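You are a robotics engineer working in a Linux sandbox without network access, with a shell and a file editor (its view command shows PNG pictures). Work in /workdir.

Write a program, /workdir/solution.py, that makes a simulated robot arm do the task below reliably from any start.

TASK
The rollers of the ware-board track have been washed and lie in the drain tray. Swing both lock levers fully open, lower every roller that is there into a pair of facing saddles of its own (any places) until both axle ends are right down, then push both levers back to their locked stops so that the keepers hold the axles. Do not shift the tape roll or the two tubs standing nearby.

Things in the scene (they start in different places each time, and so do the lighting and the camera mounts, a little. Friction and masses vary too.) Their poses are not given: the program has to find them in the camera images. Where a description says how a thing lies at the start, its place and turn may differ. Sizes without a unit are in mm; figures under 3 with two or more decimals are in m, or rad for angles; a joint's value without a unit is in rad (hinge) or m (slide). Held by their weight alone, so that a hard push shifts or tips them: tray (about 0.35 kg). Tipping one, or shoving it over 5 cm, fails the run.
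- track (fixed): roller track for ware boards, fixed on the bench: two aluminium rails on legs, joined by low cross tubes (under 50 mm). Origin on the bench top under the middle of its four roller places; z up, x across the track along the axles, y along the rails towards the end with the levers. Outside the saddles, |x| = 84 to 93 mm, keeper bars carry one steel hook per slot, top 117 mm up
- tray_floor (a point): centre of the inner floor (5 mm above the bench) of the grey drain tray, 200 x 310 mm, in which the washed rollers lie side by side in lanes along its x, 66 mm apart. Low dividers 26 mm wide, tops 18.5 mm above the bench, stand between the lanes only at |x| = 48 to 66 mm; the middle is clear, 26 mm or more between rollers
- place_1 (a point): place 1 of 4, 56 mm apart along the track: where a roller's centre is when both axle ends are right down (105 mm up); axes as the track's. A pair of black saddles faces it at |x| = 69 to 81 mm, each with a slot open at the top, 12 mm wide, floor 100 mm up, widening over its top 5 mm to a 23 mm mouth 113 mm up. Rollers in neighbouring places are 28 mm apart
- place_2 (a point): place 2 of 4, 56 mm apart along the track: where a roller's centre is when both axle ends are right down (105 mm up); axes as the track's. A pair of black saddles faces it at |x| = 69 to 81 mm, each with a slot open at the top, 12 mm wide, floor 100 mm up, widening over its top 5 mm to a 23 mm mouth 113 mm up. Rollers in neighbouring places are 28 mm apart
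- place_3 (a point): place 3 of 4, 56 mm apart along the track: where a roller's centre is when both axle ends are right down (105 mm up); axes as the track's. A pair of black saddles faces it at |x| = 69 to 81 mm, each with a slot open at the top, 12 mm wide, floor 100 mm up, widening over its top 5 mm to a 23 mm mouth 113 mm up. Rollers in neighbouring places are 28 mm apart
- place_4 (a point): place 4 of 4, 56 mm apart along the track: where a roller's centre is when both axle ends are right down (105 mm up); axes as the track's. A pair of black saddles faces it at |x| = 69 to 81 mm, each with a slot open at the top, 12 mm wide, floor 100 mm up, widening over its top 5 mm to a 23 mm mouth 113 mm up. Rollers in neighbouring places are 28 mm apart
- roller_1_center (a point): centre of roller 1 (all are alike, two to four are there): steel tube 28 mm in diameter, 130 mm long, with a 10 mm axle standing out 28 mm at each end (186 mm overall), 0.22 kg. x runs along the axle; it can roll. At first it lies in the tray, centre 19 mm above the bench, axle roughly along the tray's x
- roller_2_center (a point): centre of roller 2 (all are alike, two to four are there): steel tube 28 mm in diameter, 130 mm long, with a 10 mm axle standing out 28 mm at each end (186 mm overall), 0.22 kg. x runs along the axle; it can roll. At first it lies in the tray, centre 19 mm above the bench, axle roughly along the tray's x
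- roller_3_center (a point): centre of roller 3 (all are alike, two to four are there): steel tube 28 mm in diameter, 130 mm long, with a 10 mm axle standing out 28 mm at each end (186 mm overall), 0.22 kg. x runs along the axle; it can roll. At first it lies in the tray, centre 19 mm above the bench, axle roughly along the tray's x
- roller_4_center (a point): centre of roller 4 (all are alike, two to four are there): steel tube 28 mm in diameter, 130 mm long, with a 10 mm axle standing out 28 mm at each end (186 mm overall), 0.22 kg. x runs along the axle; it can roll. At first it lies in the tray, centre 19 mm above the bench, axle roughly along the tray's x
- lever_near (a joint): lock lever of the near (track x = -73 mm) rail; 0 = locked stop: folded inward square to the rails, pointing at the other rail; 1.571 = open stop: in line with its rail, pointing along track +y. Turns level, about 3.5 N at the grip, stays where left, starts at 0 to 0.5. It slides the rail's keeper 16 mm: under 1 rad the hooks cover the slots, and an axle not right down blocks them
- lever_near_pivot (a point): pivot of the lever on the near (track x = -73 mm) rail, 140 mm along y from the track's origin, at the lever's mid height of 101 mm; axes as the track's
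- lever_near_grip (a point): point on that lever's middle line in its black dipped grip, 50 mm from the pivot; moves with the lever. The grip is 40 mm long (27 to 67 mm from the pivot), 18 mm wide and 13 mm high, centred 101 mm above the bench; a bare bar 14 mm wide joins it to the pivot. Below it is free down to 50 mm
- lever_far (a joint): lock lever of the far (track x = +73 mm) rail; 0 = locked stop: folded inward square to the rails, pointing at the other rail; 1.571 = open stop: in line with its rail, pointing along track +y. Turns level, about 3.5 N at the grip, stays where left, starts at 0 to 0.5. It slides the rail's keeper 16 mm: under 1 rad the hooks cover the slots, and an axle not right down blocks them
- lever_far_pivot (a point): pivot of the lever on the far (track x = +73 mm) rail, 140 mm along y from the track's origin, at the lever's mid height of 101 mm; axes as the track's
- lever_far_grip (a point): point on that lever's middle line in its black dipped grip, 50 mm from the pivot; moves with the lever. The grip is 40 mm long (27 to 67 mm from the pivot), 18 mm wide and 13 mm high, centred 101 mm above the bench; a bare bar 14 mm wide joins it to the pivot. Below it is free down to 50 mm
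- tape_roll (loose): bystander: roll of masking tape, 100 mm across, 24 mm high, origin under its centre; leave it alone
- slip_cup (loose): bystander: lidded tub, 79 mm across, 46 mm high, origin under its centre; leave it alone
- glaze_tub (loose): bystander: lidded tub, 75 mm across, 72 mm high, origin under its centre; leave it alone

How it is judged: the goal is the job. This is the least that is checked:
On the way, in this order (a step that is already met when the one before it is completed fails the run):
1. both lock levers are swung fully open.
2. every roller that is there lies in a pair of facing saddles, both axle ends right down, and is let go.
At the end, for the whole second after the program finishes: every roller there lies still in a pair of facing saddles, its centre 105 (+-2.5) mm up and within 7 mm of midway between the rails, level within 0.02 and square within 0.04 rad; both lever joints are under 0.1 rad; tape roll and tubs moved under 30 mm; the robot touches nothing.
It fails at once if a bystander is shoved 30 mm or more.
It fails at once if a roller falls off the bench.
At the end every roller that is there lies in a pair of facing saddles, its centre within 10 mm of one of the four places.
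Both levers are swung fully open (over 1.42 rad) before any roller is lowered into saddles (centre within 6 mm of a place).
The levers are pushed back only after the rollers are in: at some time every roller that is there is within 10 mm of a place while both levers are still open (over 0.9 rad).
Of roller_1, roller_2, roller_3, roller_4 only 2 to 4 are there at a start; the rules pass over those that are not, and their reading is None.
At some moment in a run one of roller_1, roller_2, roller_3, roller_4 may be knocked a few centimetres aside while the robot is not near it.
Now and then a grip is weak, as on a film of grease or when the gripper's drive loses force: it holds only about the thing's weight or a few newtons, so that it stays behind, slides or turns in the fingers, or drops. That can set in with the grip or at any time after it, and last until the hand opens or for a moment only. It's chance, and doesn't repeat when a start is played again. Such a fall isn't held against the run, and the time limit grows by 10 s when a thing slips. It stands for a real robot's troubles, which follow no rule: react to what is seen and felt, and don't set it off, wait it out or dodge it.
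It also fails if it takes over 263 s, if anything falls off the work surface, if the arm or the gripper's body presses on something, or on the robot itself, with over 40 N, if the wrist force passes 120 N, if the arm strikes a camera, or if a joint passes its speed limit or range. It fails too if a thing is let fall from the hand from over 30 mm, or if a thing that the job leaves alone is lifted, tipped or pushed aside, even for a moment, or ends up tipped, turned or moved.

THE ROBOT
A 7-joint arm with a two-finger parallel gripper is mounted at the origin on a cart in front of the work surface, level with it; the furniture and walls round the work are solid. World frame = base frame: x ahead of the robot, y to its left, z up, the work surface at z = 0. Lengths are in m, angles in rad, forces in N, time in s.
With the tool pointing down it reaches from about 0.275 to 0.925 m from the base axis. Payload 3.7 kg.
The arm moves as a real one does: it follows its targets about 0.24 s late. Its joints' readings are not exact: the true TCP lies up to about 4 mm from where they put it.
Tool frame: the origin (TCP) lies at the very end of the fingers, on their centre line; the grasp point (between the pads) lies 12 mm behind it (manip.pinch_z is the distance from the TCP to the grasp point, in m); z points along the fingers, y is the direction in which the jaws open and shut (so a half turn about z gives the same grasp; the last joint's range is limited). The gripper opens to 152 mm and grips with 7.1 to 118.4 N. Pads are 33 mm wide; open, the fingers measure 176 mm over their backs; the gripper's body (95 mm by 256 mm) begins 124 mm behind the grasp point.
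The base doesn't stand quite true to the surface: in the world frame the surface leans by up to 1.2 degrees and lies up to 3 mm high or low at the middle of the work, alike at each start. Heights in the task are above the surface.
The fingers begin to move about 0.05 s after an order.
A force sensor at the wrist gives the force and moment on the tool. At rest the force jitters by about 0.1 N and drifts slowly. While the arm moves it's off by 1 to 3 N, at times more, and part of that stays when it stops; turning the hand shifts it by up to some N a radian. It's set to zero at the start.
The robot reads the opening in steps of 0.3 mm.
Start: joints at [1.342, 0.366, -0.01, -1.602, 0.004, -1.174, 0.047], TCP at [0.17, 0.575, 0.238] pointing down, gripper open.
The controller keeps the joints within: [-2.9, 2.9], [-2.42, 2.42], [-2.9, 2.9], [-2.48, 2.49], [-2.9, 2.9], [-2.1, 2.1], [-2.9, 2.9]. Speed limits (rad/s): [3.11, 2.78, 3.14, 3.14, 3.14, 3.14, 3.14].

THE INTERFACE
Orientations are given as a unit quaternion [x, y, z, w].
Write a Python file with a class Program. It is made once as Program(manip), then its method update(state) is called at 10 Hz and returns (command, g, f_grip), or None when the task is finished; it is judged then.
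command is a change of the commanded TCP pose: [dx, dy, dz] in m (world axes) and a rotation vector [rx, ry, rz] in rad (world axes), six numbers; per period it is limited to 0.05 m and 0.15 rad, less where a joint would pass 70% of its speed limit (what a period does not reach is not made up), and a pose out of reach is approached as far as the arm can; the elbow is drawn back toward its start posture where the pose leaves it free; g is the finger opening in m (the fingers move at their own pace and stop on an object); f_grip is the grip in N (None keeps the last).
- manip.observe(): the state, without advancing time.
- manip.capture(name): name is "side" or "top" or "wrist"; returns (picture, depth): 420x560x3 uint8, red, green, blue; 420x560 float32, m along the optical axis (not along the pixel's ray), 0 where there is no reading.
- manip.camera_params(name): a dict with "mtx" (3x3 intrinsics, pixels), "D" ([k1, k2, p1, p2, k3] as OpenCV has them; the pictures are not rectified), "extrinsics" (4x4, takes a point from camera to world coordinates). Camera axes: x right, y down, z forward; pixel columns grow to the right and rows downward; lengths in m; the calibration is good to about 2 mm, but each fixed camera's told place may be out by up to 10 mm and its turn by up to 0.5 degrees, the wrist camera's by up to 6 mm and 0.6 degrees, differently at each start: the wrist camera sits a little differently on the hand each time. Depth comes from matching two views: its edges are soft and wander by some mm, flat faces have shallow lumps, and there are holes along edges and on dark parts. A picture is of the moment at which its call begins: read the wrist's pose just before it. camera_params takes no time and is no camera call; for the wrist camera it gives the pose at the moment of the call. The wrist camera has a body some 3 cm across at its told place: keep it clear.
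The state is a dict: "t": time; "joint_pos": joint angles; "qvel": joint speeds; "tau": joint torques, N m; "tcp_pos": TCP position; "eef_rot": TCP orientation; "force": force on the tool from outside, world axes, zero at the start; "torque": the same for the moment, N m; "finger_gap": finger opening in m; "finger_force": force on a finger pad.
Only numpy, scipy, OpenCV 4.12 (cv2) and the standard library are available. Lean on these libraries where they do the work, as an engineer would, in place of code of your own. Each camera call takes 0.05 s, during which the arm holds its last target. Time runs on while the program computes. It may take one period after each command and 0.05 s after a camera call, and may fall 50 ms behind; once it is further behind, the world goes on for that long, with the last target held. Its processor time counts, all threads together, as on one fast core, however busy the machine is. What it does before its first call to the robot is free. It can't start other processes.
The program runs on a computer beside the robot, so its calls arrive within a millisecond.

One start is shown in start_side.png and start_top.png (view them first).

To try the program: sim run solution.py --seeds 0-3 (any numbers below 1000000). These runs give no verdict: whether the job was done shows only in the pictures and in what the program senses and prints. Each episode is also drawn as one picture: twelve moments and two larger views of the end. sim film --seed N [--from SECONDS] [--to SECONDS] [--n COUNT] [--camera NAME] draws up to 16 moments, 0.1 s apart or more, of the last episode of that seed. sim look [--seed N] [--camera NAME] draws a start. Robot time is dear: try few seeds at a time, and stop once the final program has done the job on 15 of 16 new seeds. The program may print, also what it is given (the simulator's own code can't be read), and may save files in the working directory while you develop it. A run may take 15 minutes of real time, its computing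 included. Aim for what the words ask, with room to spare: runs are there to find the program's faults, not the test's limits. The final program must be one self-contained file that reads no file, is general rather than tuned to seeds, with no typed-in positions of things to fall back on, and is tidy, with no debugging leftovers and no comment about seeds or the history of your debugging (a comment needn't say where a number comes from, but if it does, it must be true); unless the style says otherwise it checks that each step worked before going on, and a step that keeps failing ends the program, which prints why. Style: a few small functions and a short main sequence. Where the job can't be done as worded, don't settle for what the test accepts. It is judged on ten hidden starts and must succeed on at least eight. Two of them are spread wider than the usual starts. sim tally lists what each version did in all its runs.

View /workdir/start_side.png

View /workdir/start_top.png

```bash
cd /workdir; ls -la; sim --help; sim run --help; sim film --help; sim look --help; python3 -c "import numpy, scipy, cv2; print(numpy.__version__, scipy.__version__, cv2.__version__)"; nproc; pip list 2>/dev/null
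```

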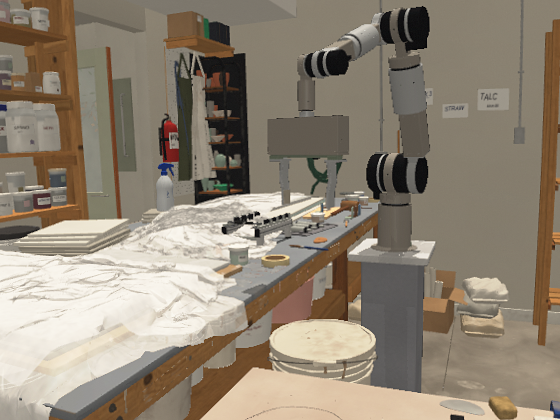

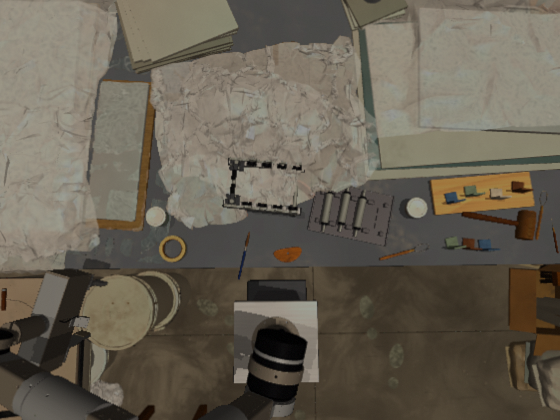

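```text
total 624
drwxr-xr-x  3 agent agent   4096 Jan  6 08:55 .
drwxr-xr-x 23 root  root    4096 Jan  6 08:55 ..
drwxr-xr-x  2 agent agent   4096 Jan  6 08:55 pics
-rw-r--r--  1 agent agent 317625 Jan  1  1970 start_side.png
-rw-r--r--  1 agent agent 304684 Jan  1  1970 start_top.png
usage: sim [-h] {run,look,film,tally} ...

positional arguments:
  {run,look,film,tally}

options:
  -h, --help            show this help message and exit
usage: sim run [-h] [--seeds SEEDS] [--film] program

positional arguments:
  program

options:
  -h, --help     show this help message and exit
  --seeds SEEDS
  --film
usage: sim film [-h] [--seed SEED] [--from START] [--to STOP] [--n N]
                [--camera CAMERA]

options:
  -h, --help       show this help message and exit
  --seed SEED
  --from START
  --to STOP
  --n N
  --camera CAMERA
usage: sim look [-h] [--seed SEED] [--camera CAMERA]

options:
  -h, --help       show this help message and exit
  --seed SEED
  --camera CAMERA
2.3.5 1.16.1 4.12.0
4
```

```bash
cd /workdir; for s in 0 1 2 3 4 5; do sim look --seed $s --camera top; done; sim look --seed 0 --camera wrist; ls pics
```

```text
picture: /workdir/pics/look_1.png
picture: /workdir/pics/look_2.png
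picture: /workdir/pics/look_3.png
picture: /workdir/pics/look_4.png
picture: /workdir/pics/look_5.png
picture: /workdir/pics/look_6.png
picture: /workdir/pics/look_7.png
look_1.png
look_2.png
look_3.png
look_4.png
look_5.png
look_6.png
look_7.png
```

```bash
cd /workdir; python3 -c "
import cv2,numpy as np
im=[cv2.imread(f'pics/look_{i}.png') for i in range(1,8)]
print([i.shape for i in im])
cv2.imwrite('m.png',np.vstack([np.hstack(im[:3]),np.hstack(im[3:6])]))"
```

View /workdir/m.png

View /workdir/pics/look_7.png

```text
[(420, 560, 3), (420, 560, 3), (420, 560, 3), (420, 560, 3), (420, 560, 3), (420, 560, 3), (420, 560, 3)]
```

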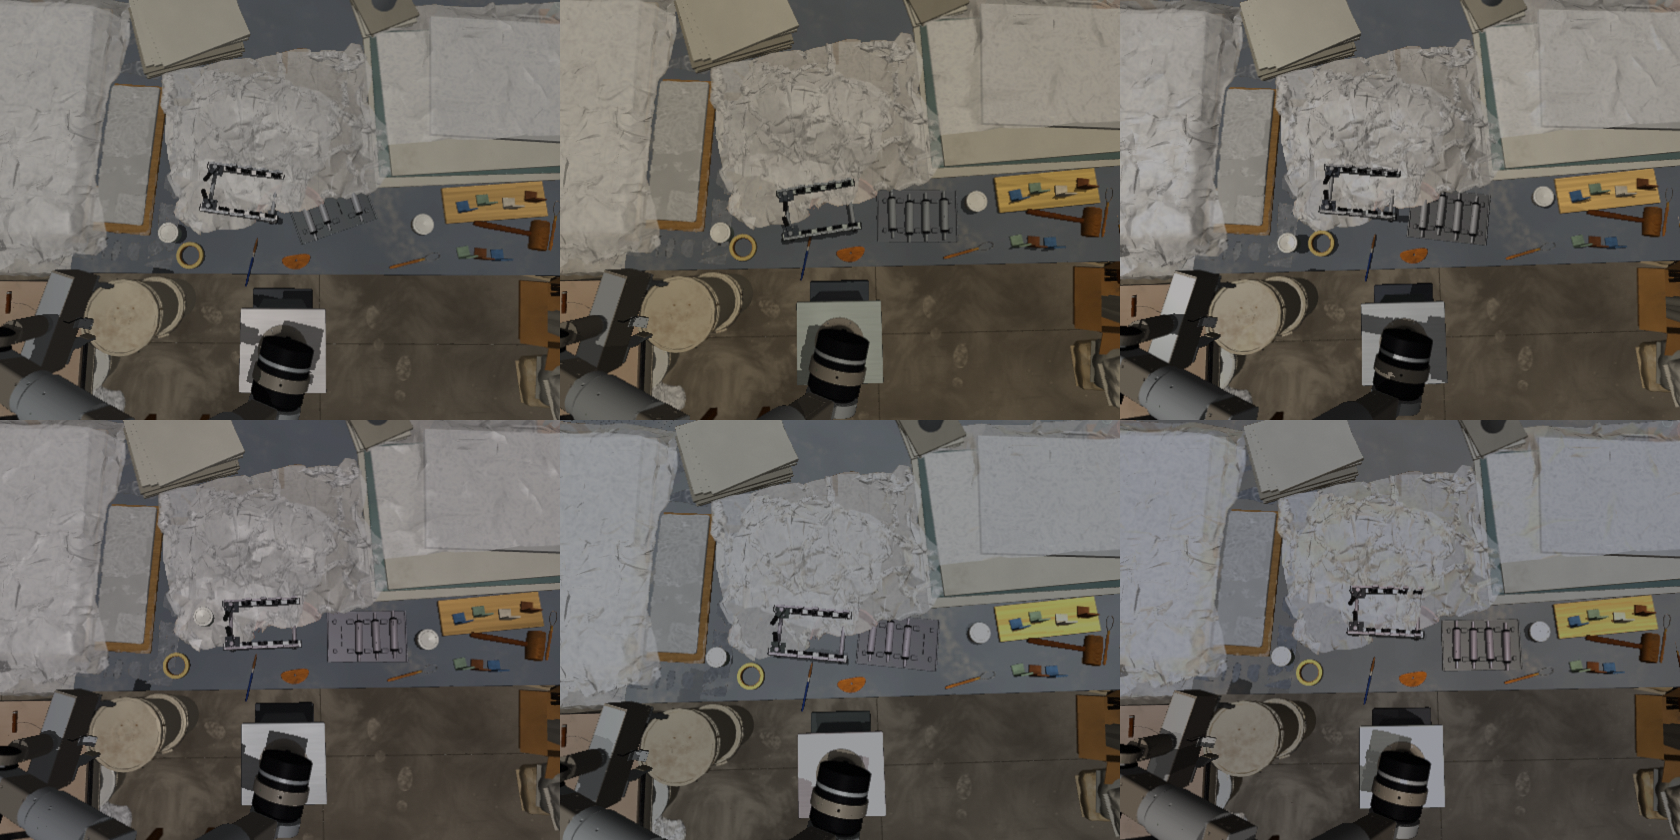

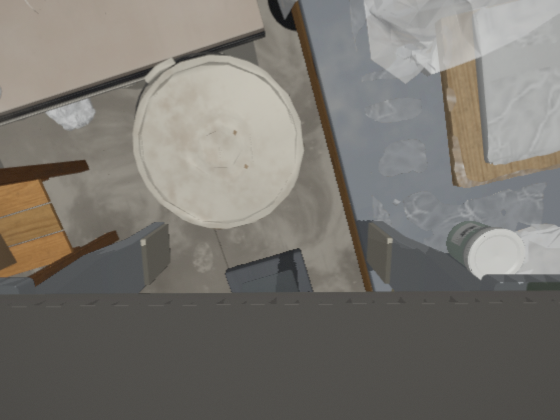

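```bash
cd /workdir; mkdir -p d; cat > probe.py <<'E'
import numpy as np, pickle, time
from scipy.spatial.transform import Rotation as R
class Program:
    def __init__(s,m):
        s.m=m; s.g=s.main(); s.out=[]
        st=m.observe(); print(st, m.pinch_z, [a for a in dir(m) if a[0]!='_'])
        s.p=np.array(st['tcp_pos']); s.r=R.from_quat(st['eef_rot']); print(s.r.as_matrix())
        for c in ('top','side','wrist'): print(c,m.camera_params(c))
    def snap(s,c):
        st=s.m.observe(); cp=s.m.camera_params(c); im,d=s.m.capture(c); s.out.append((c,st,cp,im,d))
    def go(s,p,r):
        while True:
            dp=np.array(p)-s.p; dr=(r*s.r.inv()).as_rotvec()
            n=max(np.linalg.norm(dp)/.025,np.linalg.norm(dr)/.08,1)
            s.p=s.p+dp/n; s.r=R.from_rotvec(dr/n)*s.r
            yield np.r_[dp,dr]/n,0.152,None
            if n==1: break
        for i in range(8): yield np.zeros(6),.152,None
        print(s.st['t'],s.st['tcp_pos']-s.p,(R.from_quat(s.st['eef_rot'])*s.r.inv()).as_rotvec(),s.st['joint_pos'],s.st['force'])
    def main(s):
        for c in ('top','side','wrist'): s.snap(c)
        r0=s.r
        x=r0.as_matrix()[:,0]; yaw0=np.arctan2(x[1],x[0]); print(yaw0)
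        def down(y): return R.from_euler('z',y)*R.from_euler('x',np.pi)
        k=round((yaw0-1.3)/np.pi)*np.pi
        for p in ([.38,.35,.28],[.38,.08,.28],[.38,.08,.18],[.38,-.25,.2],[.38,-.25,.1]):
            yield from s.go(p,down(k)); s.snap('wrist')
        s.snap('top')
        pickle.dump(s.out,open(f'd/probe_{int(time.time())}.pkl','wb'))
    def update(s,st):
        s.st=st
        return next(s.g,None)
E
sim run probe.py --seeds 0; ls d
```

```text
seed 0: ran (10.95 s)
  peaks (forces smoothed over 0.04 s; joint_speed as a share of its limit): {'wrist_N': 2.25, 'joint_speed': 0.22}
  printed:
    {'t': 0.0, 'joint_pos': array([ 1.34180367,  0.3668658 , -0.00998995, -1.60256721,  0.00403292,
           -1.17368534,  0.04680423]), 'qvel': array([-0.00186418, -0.00083597, -0.00158683, -0.00019266,  0.0004222 ,
            0.00269102,  0.00047946]), 'tau': array([ -0.27153479, -50.50661373,  -2.66493997,  21.01652553,
            -1.17135864,  -0.11607363,   0.06223619]), 'tcp_pos': array([0.16949493, 0.57504732, 0.23775779]), 'eef_rot': array([ 8.00866909e-01,  5.98841901e-01, -6.23826745e-04,  4.27220117e-04]), 'force': array([0., 0., 0.]), 'torque': array([-0.00139303, -0.00090106, -0.00209534]), 'finger_force': 0.0, 'finger_gap': 0.15239999999999998} 0.0115 ['MotionError', 'camera_params', 'capture', 'observe', 'pinch_z']
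    [[ 2.82775976e-01  9.59185858e-01 -4.87529779e-04]
     [ 9.59184792e-01 -2.82776389e-01 -1.43144010e-03]
     [-1.51087901e-03 -6.28542788e-05 -9.99998857e-01]]
    top {'mtx': array([[361.19485547,   0.        , 282.40293765],
           [  0.        , 361.19485547, 213.0994735 ],
           [  0.        ,   0.        ,   1.        ]]), 'D': array([-0.01194531,  0.        ,  0.        ,  0.        ,  0.        ]), 'extrinsics': array([[-2.29042806e-04, -9.91371076e-01,  1.31085232e-01,
             3.32508278e-01],
           [-9.99882208e-01,  2.23874640e-03,  1.51841101e-02,
            -1.82582741e-02],
           [-1.53465542e-02, -1.31066314e-01, -9.91254813e-01,
             1.39462963e+00],
           [ 0.00000000e+00,  0.00000000e+00,  0.00000000e+00,
             1.00000000e+00]])}
    side {'mtx': array([[494.45778982,   0.        , 282.87122563],
           [  0.        , 494.45778982, 216.17625911],
           [  0.        ,   0.        ,   1.        ]]), 'D': array([-0.0720122,  0.       ,  0.       ,  0.       ,  0.       ]), 'extrinsics': array([[-0.92470749, -0.05160624,  0.37716423, -0.33174306],
           [-0.38033095,  0.16756459, -0.9095441 ,  1.94561085],
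           [-0.01626122, -0.98450947, -0.17457568,  0.45453496],
           [ 0.        ,  0.        ,  0.        ,  1.        ]])}
    wrist {'mtx': array([[324.31271952,   0.        , 279.13052264],
           [  0.        , 324.31271952, 209.46239201],
           [  0.        ,   0.        ,   1.        ]]), 'D': array([0.00478267, 0.        , 0.        , 0.        , 0.        ]), 'extrinsics': array([[ 9.59064516e-01, -2.77806393e-01, -5.49441676e-02,
             1.98324368e-01],
           [-2.83187648e-01, -9.40908006e-01, -1.85733358e-01,
             6.38700189e-01],
           [-9.94928593e-05,  1.93689783e-01, -9.81062821e-01,
             4.80244679e-01],
           [ 0.00000000e+00,  0.00000000e+00,  0.00000000e+00,
             1.00000000e+00]])}
    1.2841090151320573
    2.65 [0.00099558 0.00245566 0.00205477] [ 0.00393598 -0.00259097 -0.00058845] [ 1.01611238  0.24673211 -0.26133419 -1.68176048  0.06843759 -1.21731776
      0.73951029] [ 0.61918059 -0.41845839 -0.20366564]
    4.6 [0.00014848 0.00047882 0.00067042] [-0.00014637 -0.00116765 -0.00027031] [ 0.64078768  0.02363989 -0.34798387 -1.93215017  0.00818097 -1.18615504
      0.29010233] [ 0.40391668 -0.33255089 -0.13602717]
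    5.95 [0.000165   0.000762   0.00069216] [ 0.00056224 -0.00115516  0.00148692] [ 0.54701119  0.11898729 -0.27720894 -2.09797011  0.04088036 -0.92827431
      0.24571378] [ 0.62027591 -0.44629169 -0.09292812]
    8.2 [ 0.00113541  0.00129305 -0.00163705] [0.002334   0.00195396 0.00095437] [-0.21427528  0.23574371 -0.34931013 -1.92055624  0.09602631 -1.0040461
     -0.60751858] [ 0.39502067 -0.43321336 -0.23173343]
    9.55 [0.00095428 0.00179917 0.00045799] [ 0.00301015 -0.00308276 -0.00294212] [-0.314413    0.34157513 -0.24593983 -2.0537162   0.12491652 -0.75865651
     -0.63451512] [ 0.31013597 -0.53240534 -0.1318396 ]
seed 0 drawn, picture: /workdir/pics/film_1_0.png
1 run
probe_1799226145.pkl
```

```bash
cd /workdir; cat > v.py <<'E'
import pickle,sys,cv2,numpy as np,glob
from scipy.spatial.transform import Rotation as R
np.set_printoptions(precision=4,suppress=True)
def cloud(cp,d):
    v,u=np.mgrid[:420,:560]
    n=cv2.undistortPoints(np.stack([u,v],-1).reshape(-1,1,2).astype(np.float32),cp['mtx'],cp['D']).reshape(420,560,2)
    P=np.dstack([n*d[...,None],d]); T=cp['extrinsics']
    return P@T[:3,:3].T+T[:3,3]
def hm(cp,d,lo=-.02,hi=.14):
    z=cloud(cp,d)[...,2]
    c=cv2.applyColorMap(np.clip((z-lo)/(hi-lo)*255,0,255).astype(np.uint8),cv2.COLORMAP_TURBO); c[d==0]=0
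    return c
if __name__=='__main__':
    o=pickle.load(open(glob.glob('d/probe*')[0],'rb'))
    rows=[]
    for c,st,cp,im,d in o:
        rows.append(np.hstack([im[...,::-1],hm(cp,d)]))
        if c=='wrist':
            T=np.eye(4);T[:3,:3]=R.from_quat(st['eef_rot']).as_matrix();T[:3,3]=st['tcp_pos']
            print(np.linalg.inv(T)@cp['extrinsics'])
    cv2.imwrite('m.png',cv2.resize(np.vstack([rows[4],rows[5]]),None,fx=1.6,fy=1.6,interpolation=cv2.INTER_CUBIC))
    cv2.imwrite('m2.png',cv2.resize(np.vstack([rows[6],rows[7]]),None,fx=1.6,fy=1.6,interpolation=cv2.INTER_CUBIC))
    cv2.imwrite('m3.png',cv2.resize(np.vstack([rows[0][120:300,130:460],rows[0][120:300,690:1020]]),None,fx=4,fy=4,interpolation=cv2.INTER_CUBIC))
E
python3 v.py
```

View /workdir/m.png

View /workdir/m2.png

View /workdir/m3.png

```text
[[-0.0004 -0.9814 -0.1922  0.0688]
 [ 1.     -0.0004 -0.0001  0.0096]
 [ 0.     -0.1922  0.9814 -0.2426]
 [ 0.      0.      0.      1.    ]]
[[-0.0004 -0.9814 -0.1922  0.0688]
 [ 1.     -0.0004 -0.0001  0.0096]
 [ 0.     -0.1922  0.9814 -0.2426]
 [ 0.      0.      0.      1.    ]]
[[-0.0004 -0.9814 -0.1922  0.0688]
 [ 1.     -0.0004 -0.0001  0.0096]
 [ 0.     -0.1922  0.9814 -0.2426]
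 [ 0.      0.      0.      1.    ]]
[[-0.0004 -0.9814 -0.1922  0.0688]
 [ 1.     -0.0004 -0.0001  0.0096]
 [ 0.     -0.1922  0.9814 -0.2426]
 [ 0.      0.      0.      1.    ]]
[[-0.0004 -0.9814 -0.1922  0.0688]
 [ 1.     -0.0004 -0.0001  0.0096]
 [ 0.     -0.1922  0.9814 -0.2426]
 [ 0.      0.      0.      1.    ]]
[[-0.0004 -0.9814 -0.1922  0.0688]
 [ 1.     -0.0004 -0.0001  0.0096]
 [ 0.     -0.1922  0.9814 -0.2426]
 [ 0.      0.      0.      1.    ]]
```

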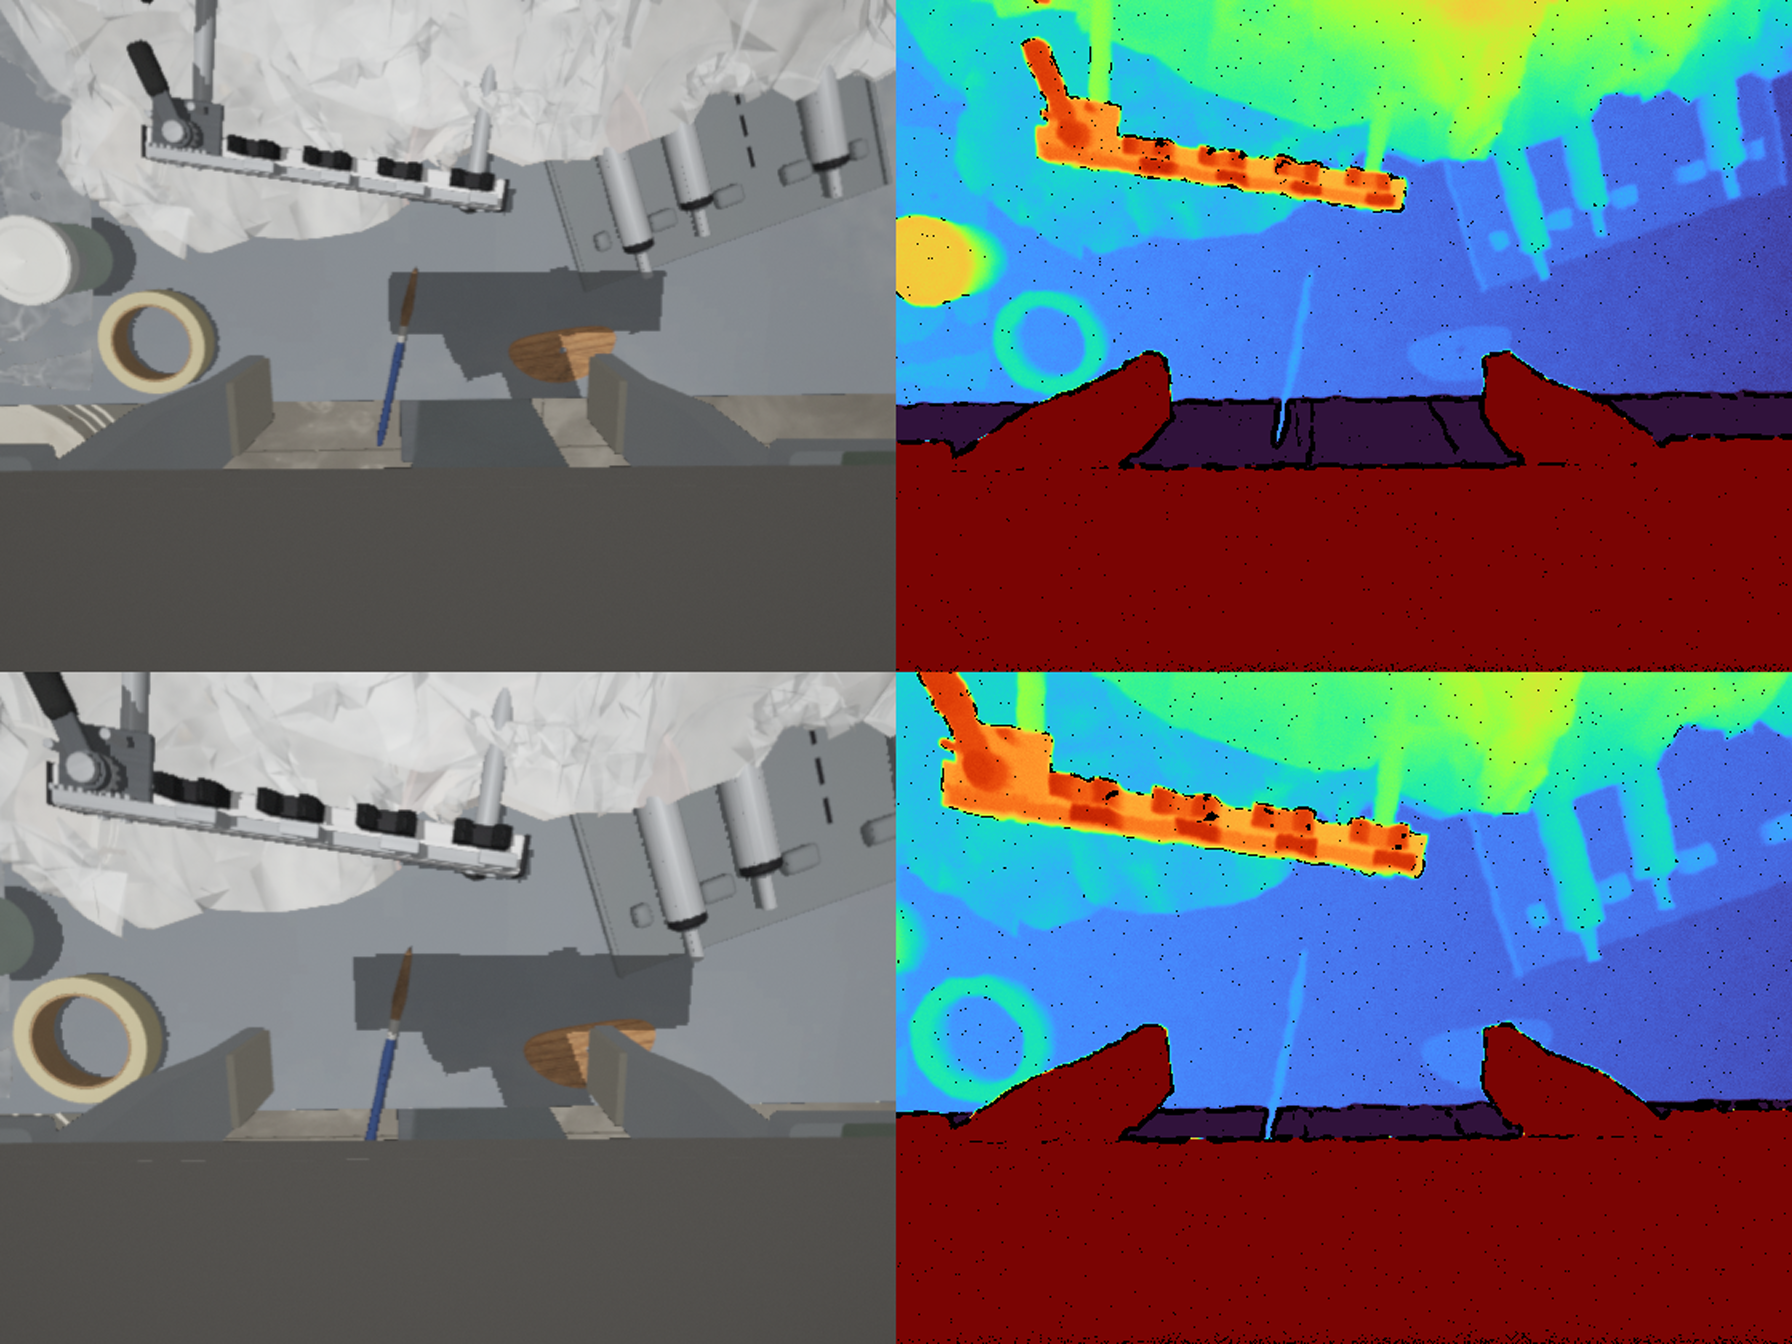

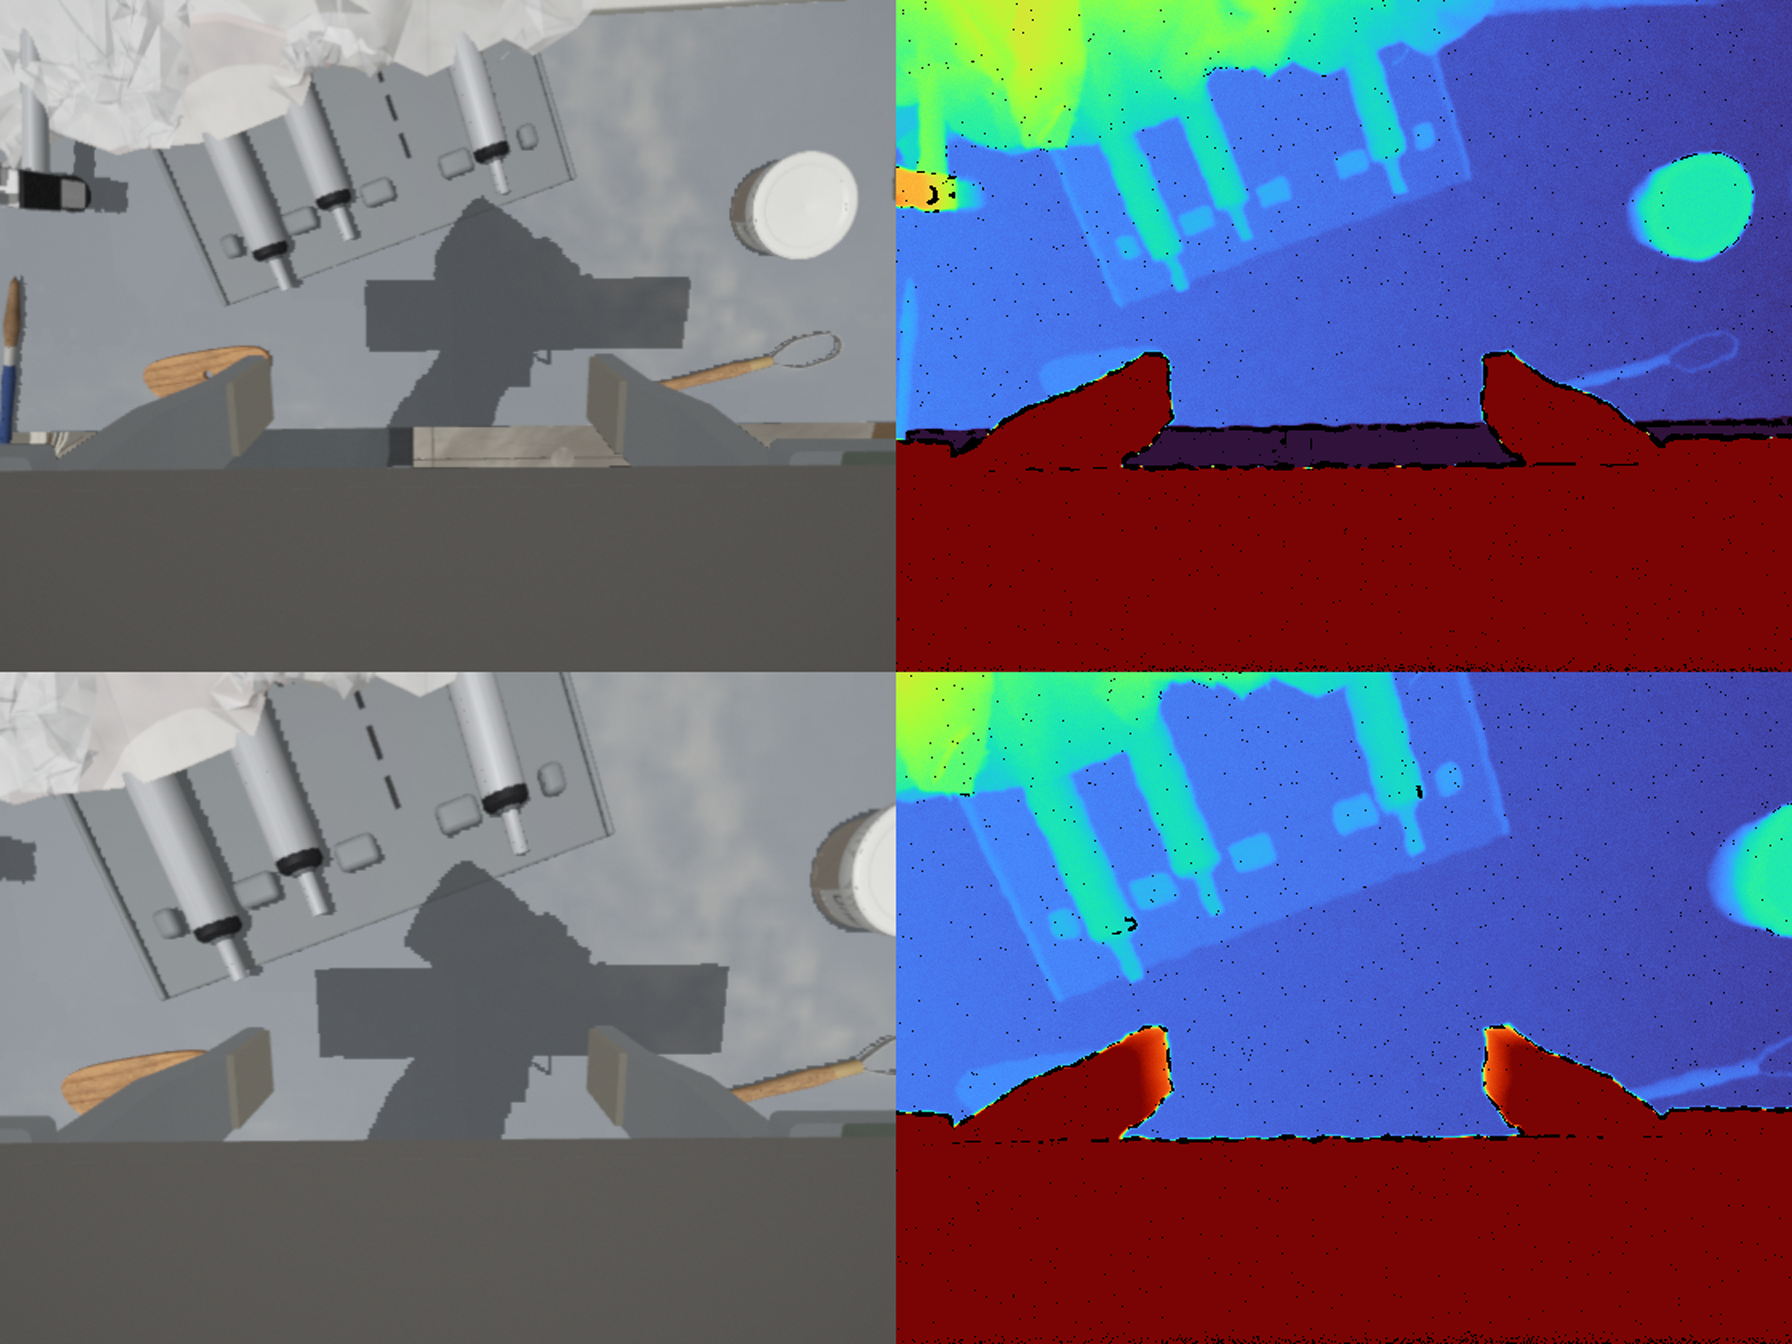

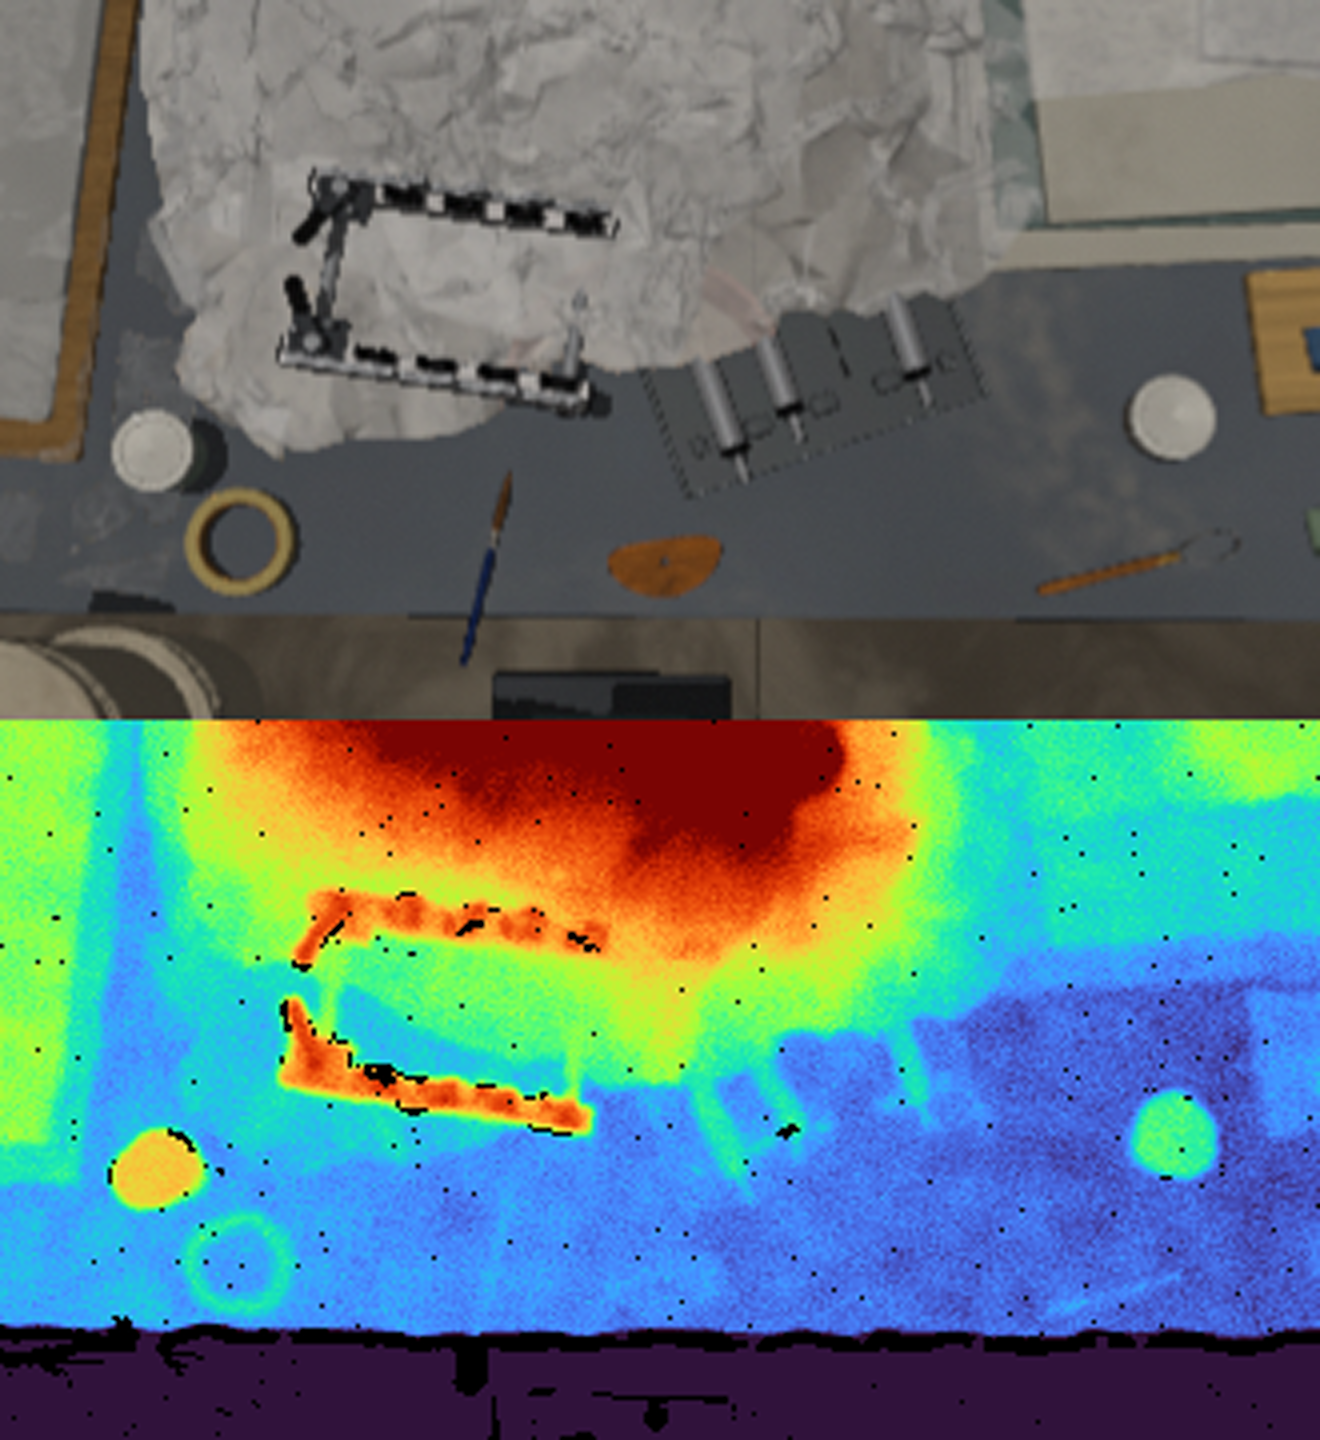

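```bash
cd /workdir; for s in $(seq 6 37); do sim look --seed $s --camera top >/dev/null; done; python3 -c "
import cv2,numpy as np
im=[cv2.putText(cv2.resize(cv2.convertScaleAbs(cv2.imread(f'pics/look_{i}.png')[130:290,140:450],alpha=1.4),None,fx=1.55,fy=1.55,interpolation=cv2.INTER_CUBIC),str(i-2),(5,20),0,.7,(0,0,255),2) for i in range(8,40)]
cv2.imwrite('m.png',np.vstack([np.hstack(im[i:i+4]) for i in range(0,32,4)]))"
```

View /workdir/m.png

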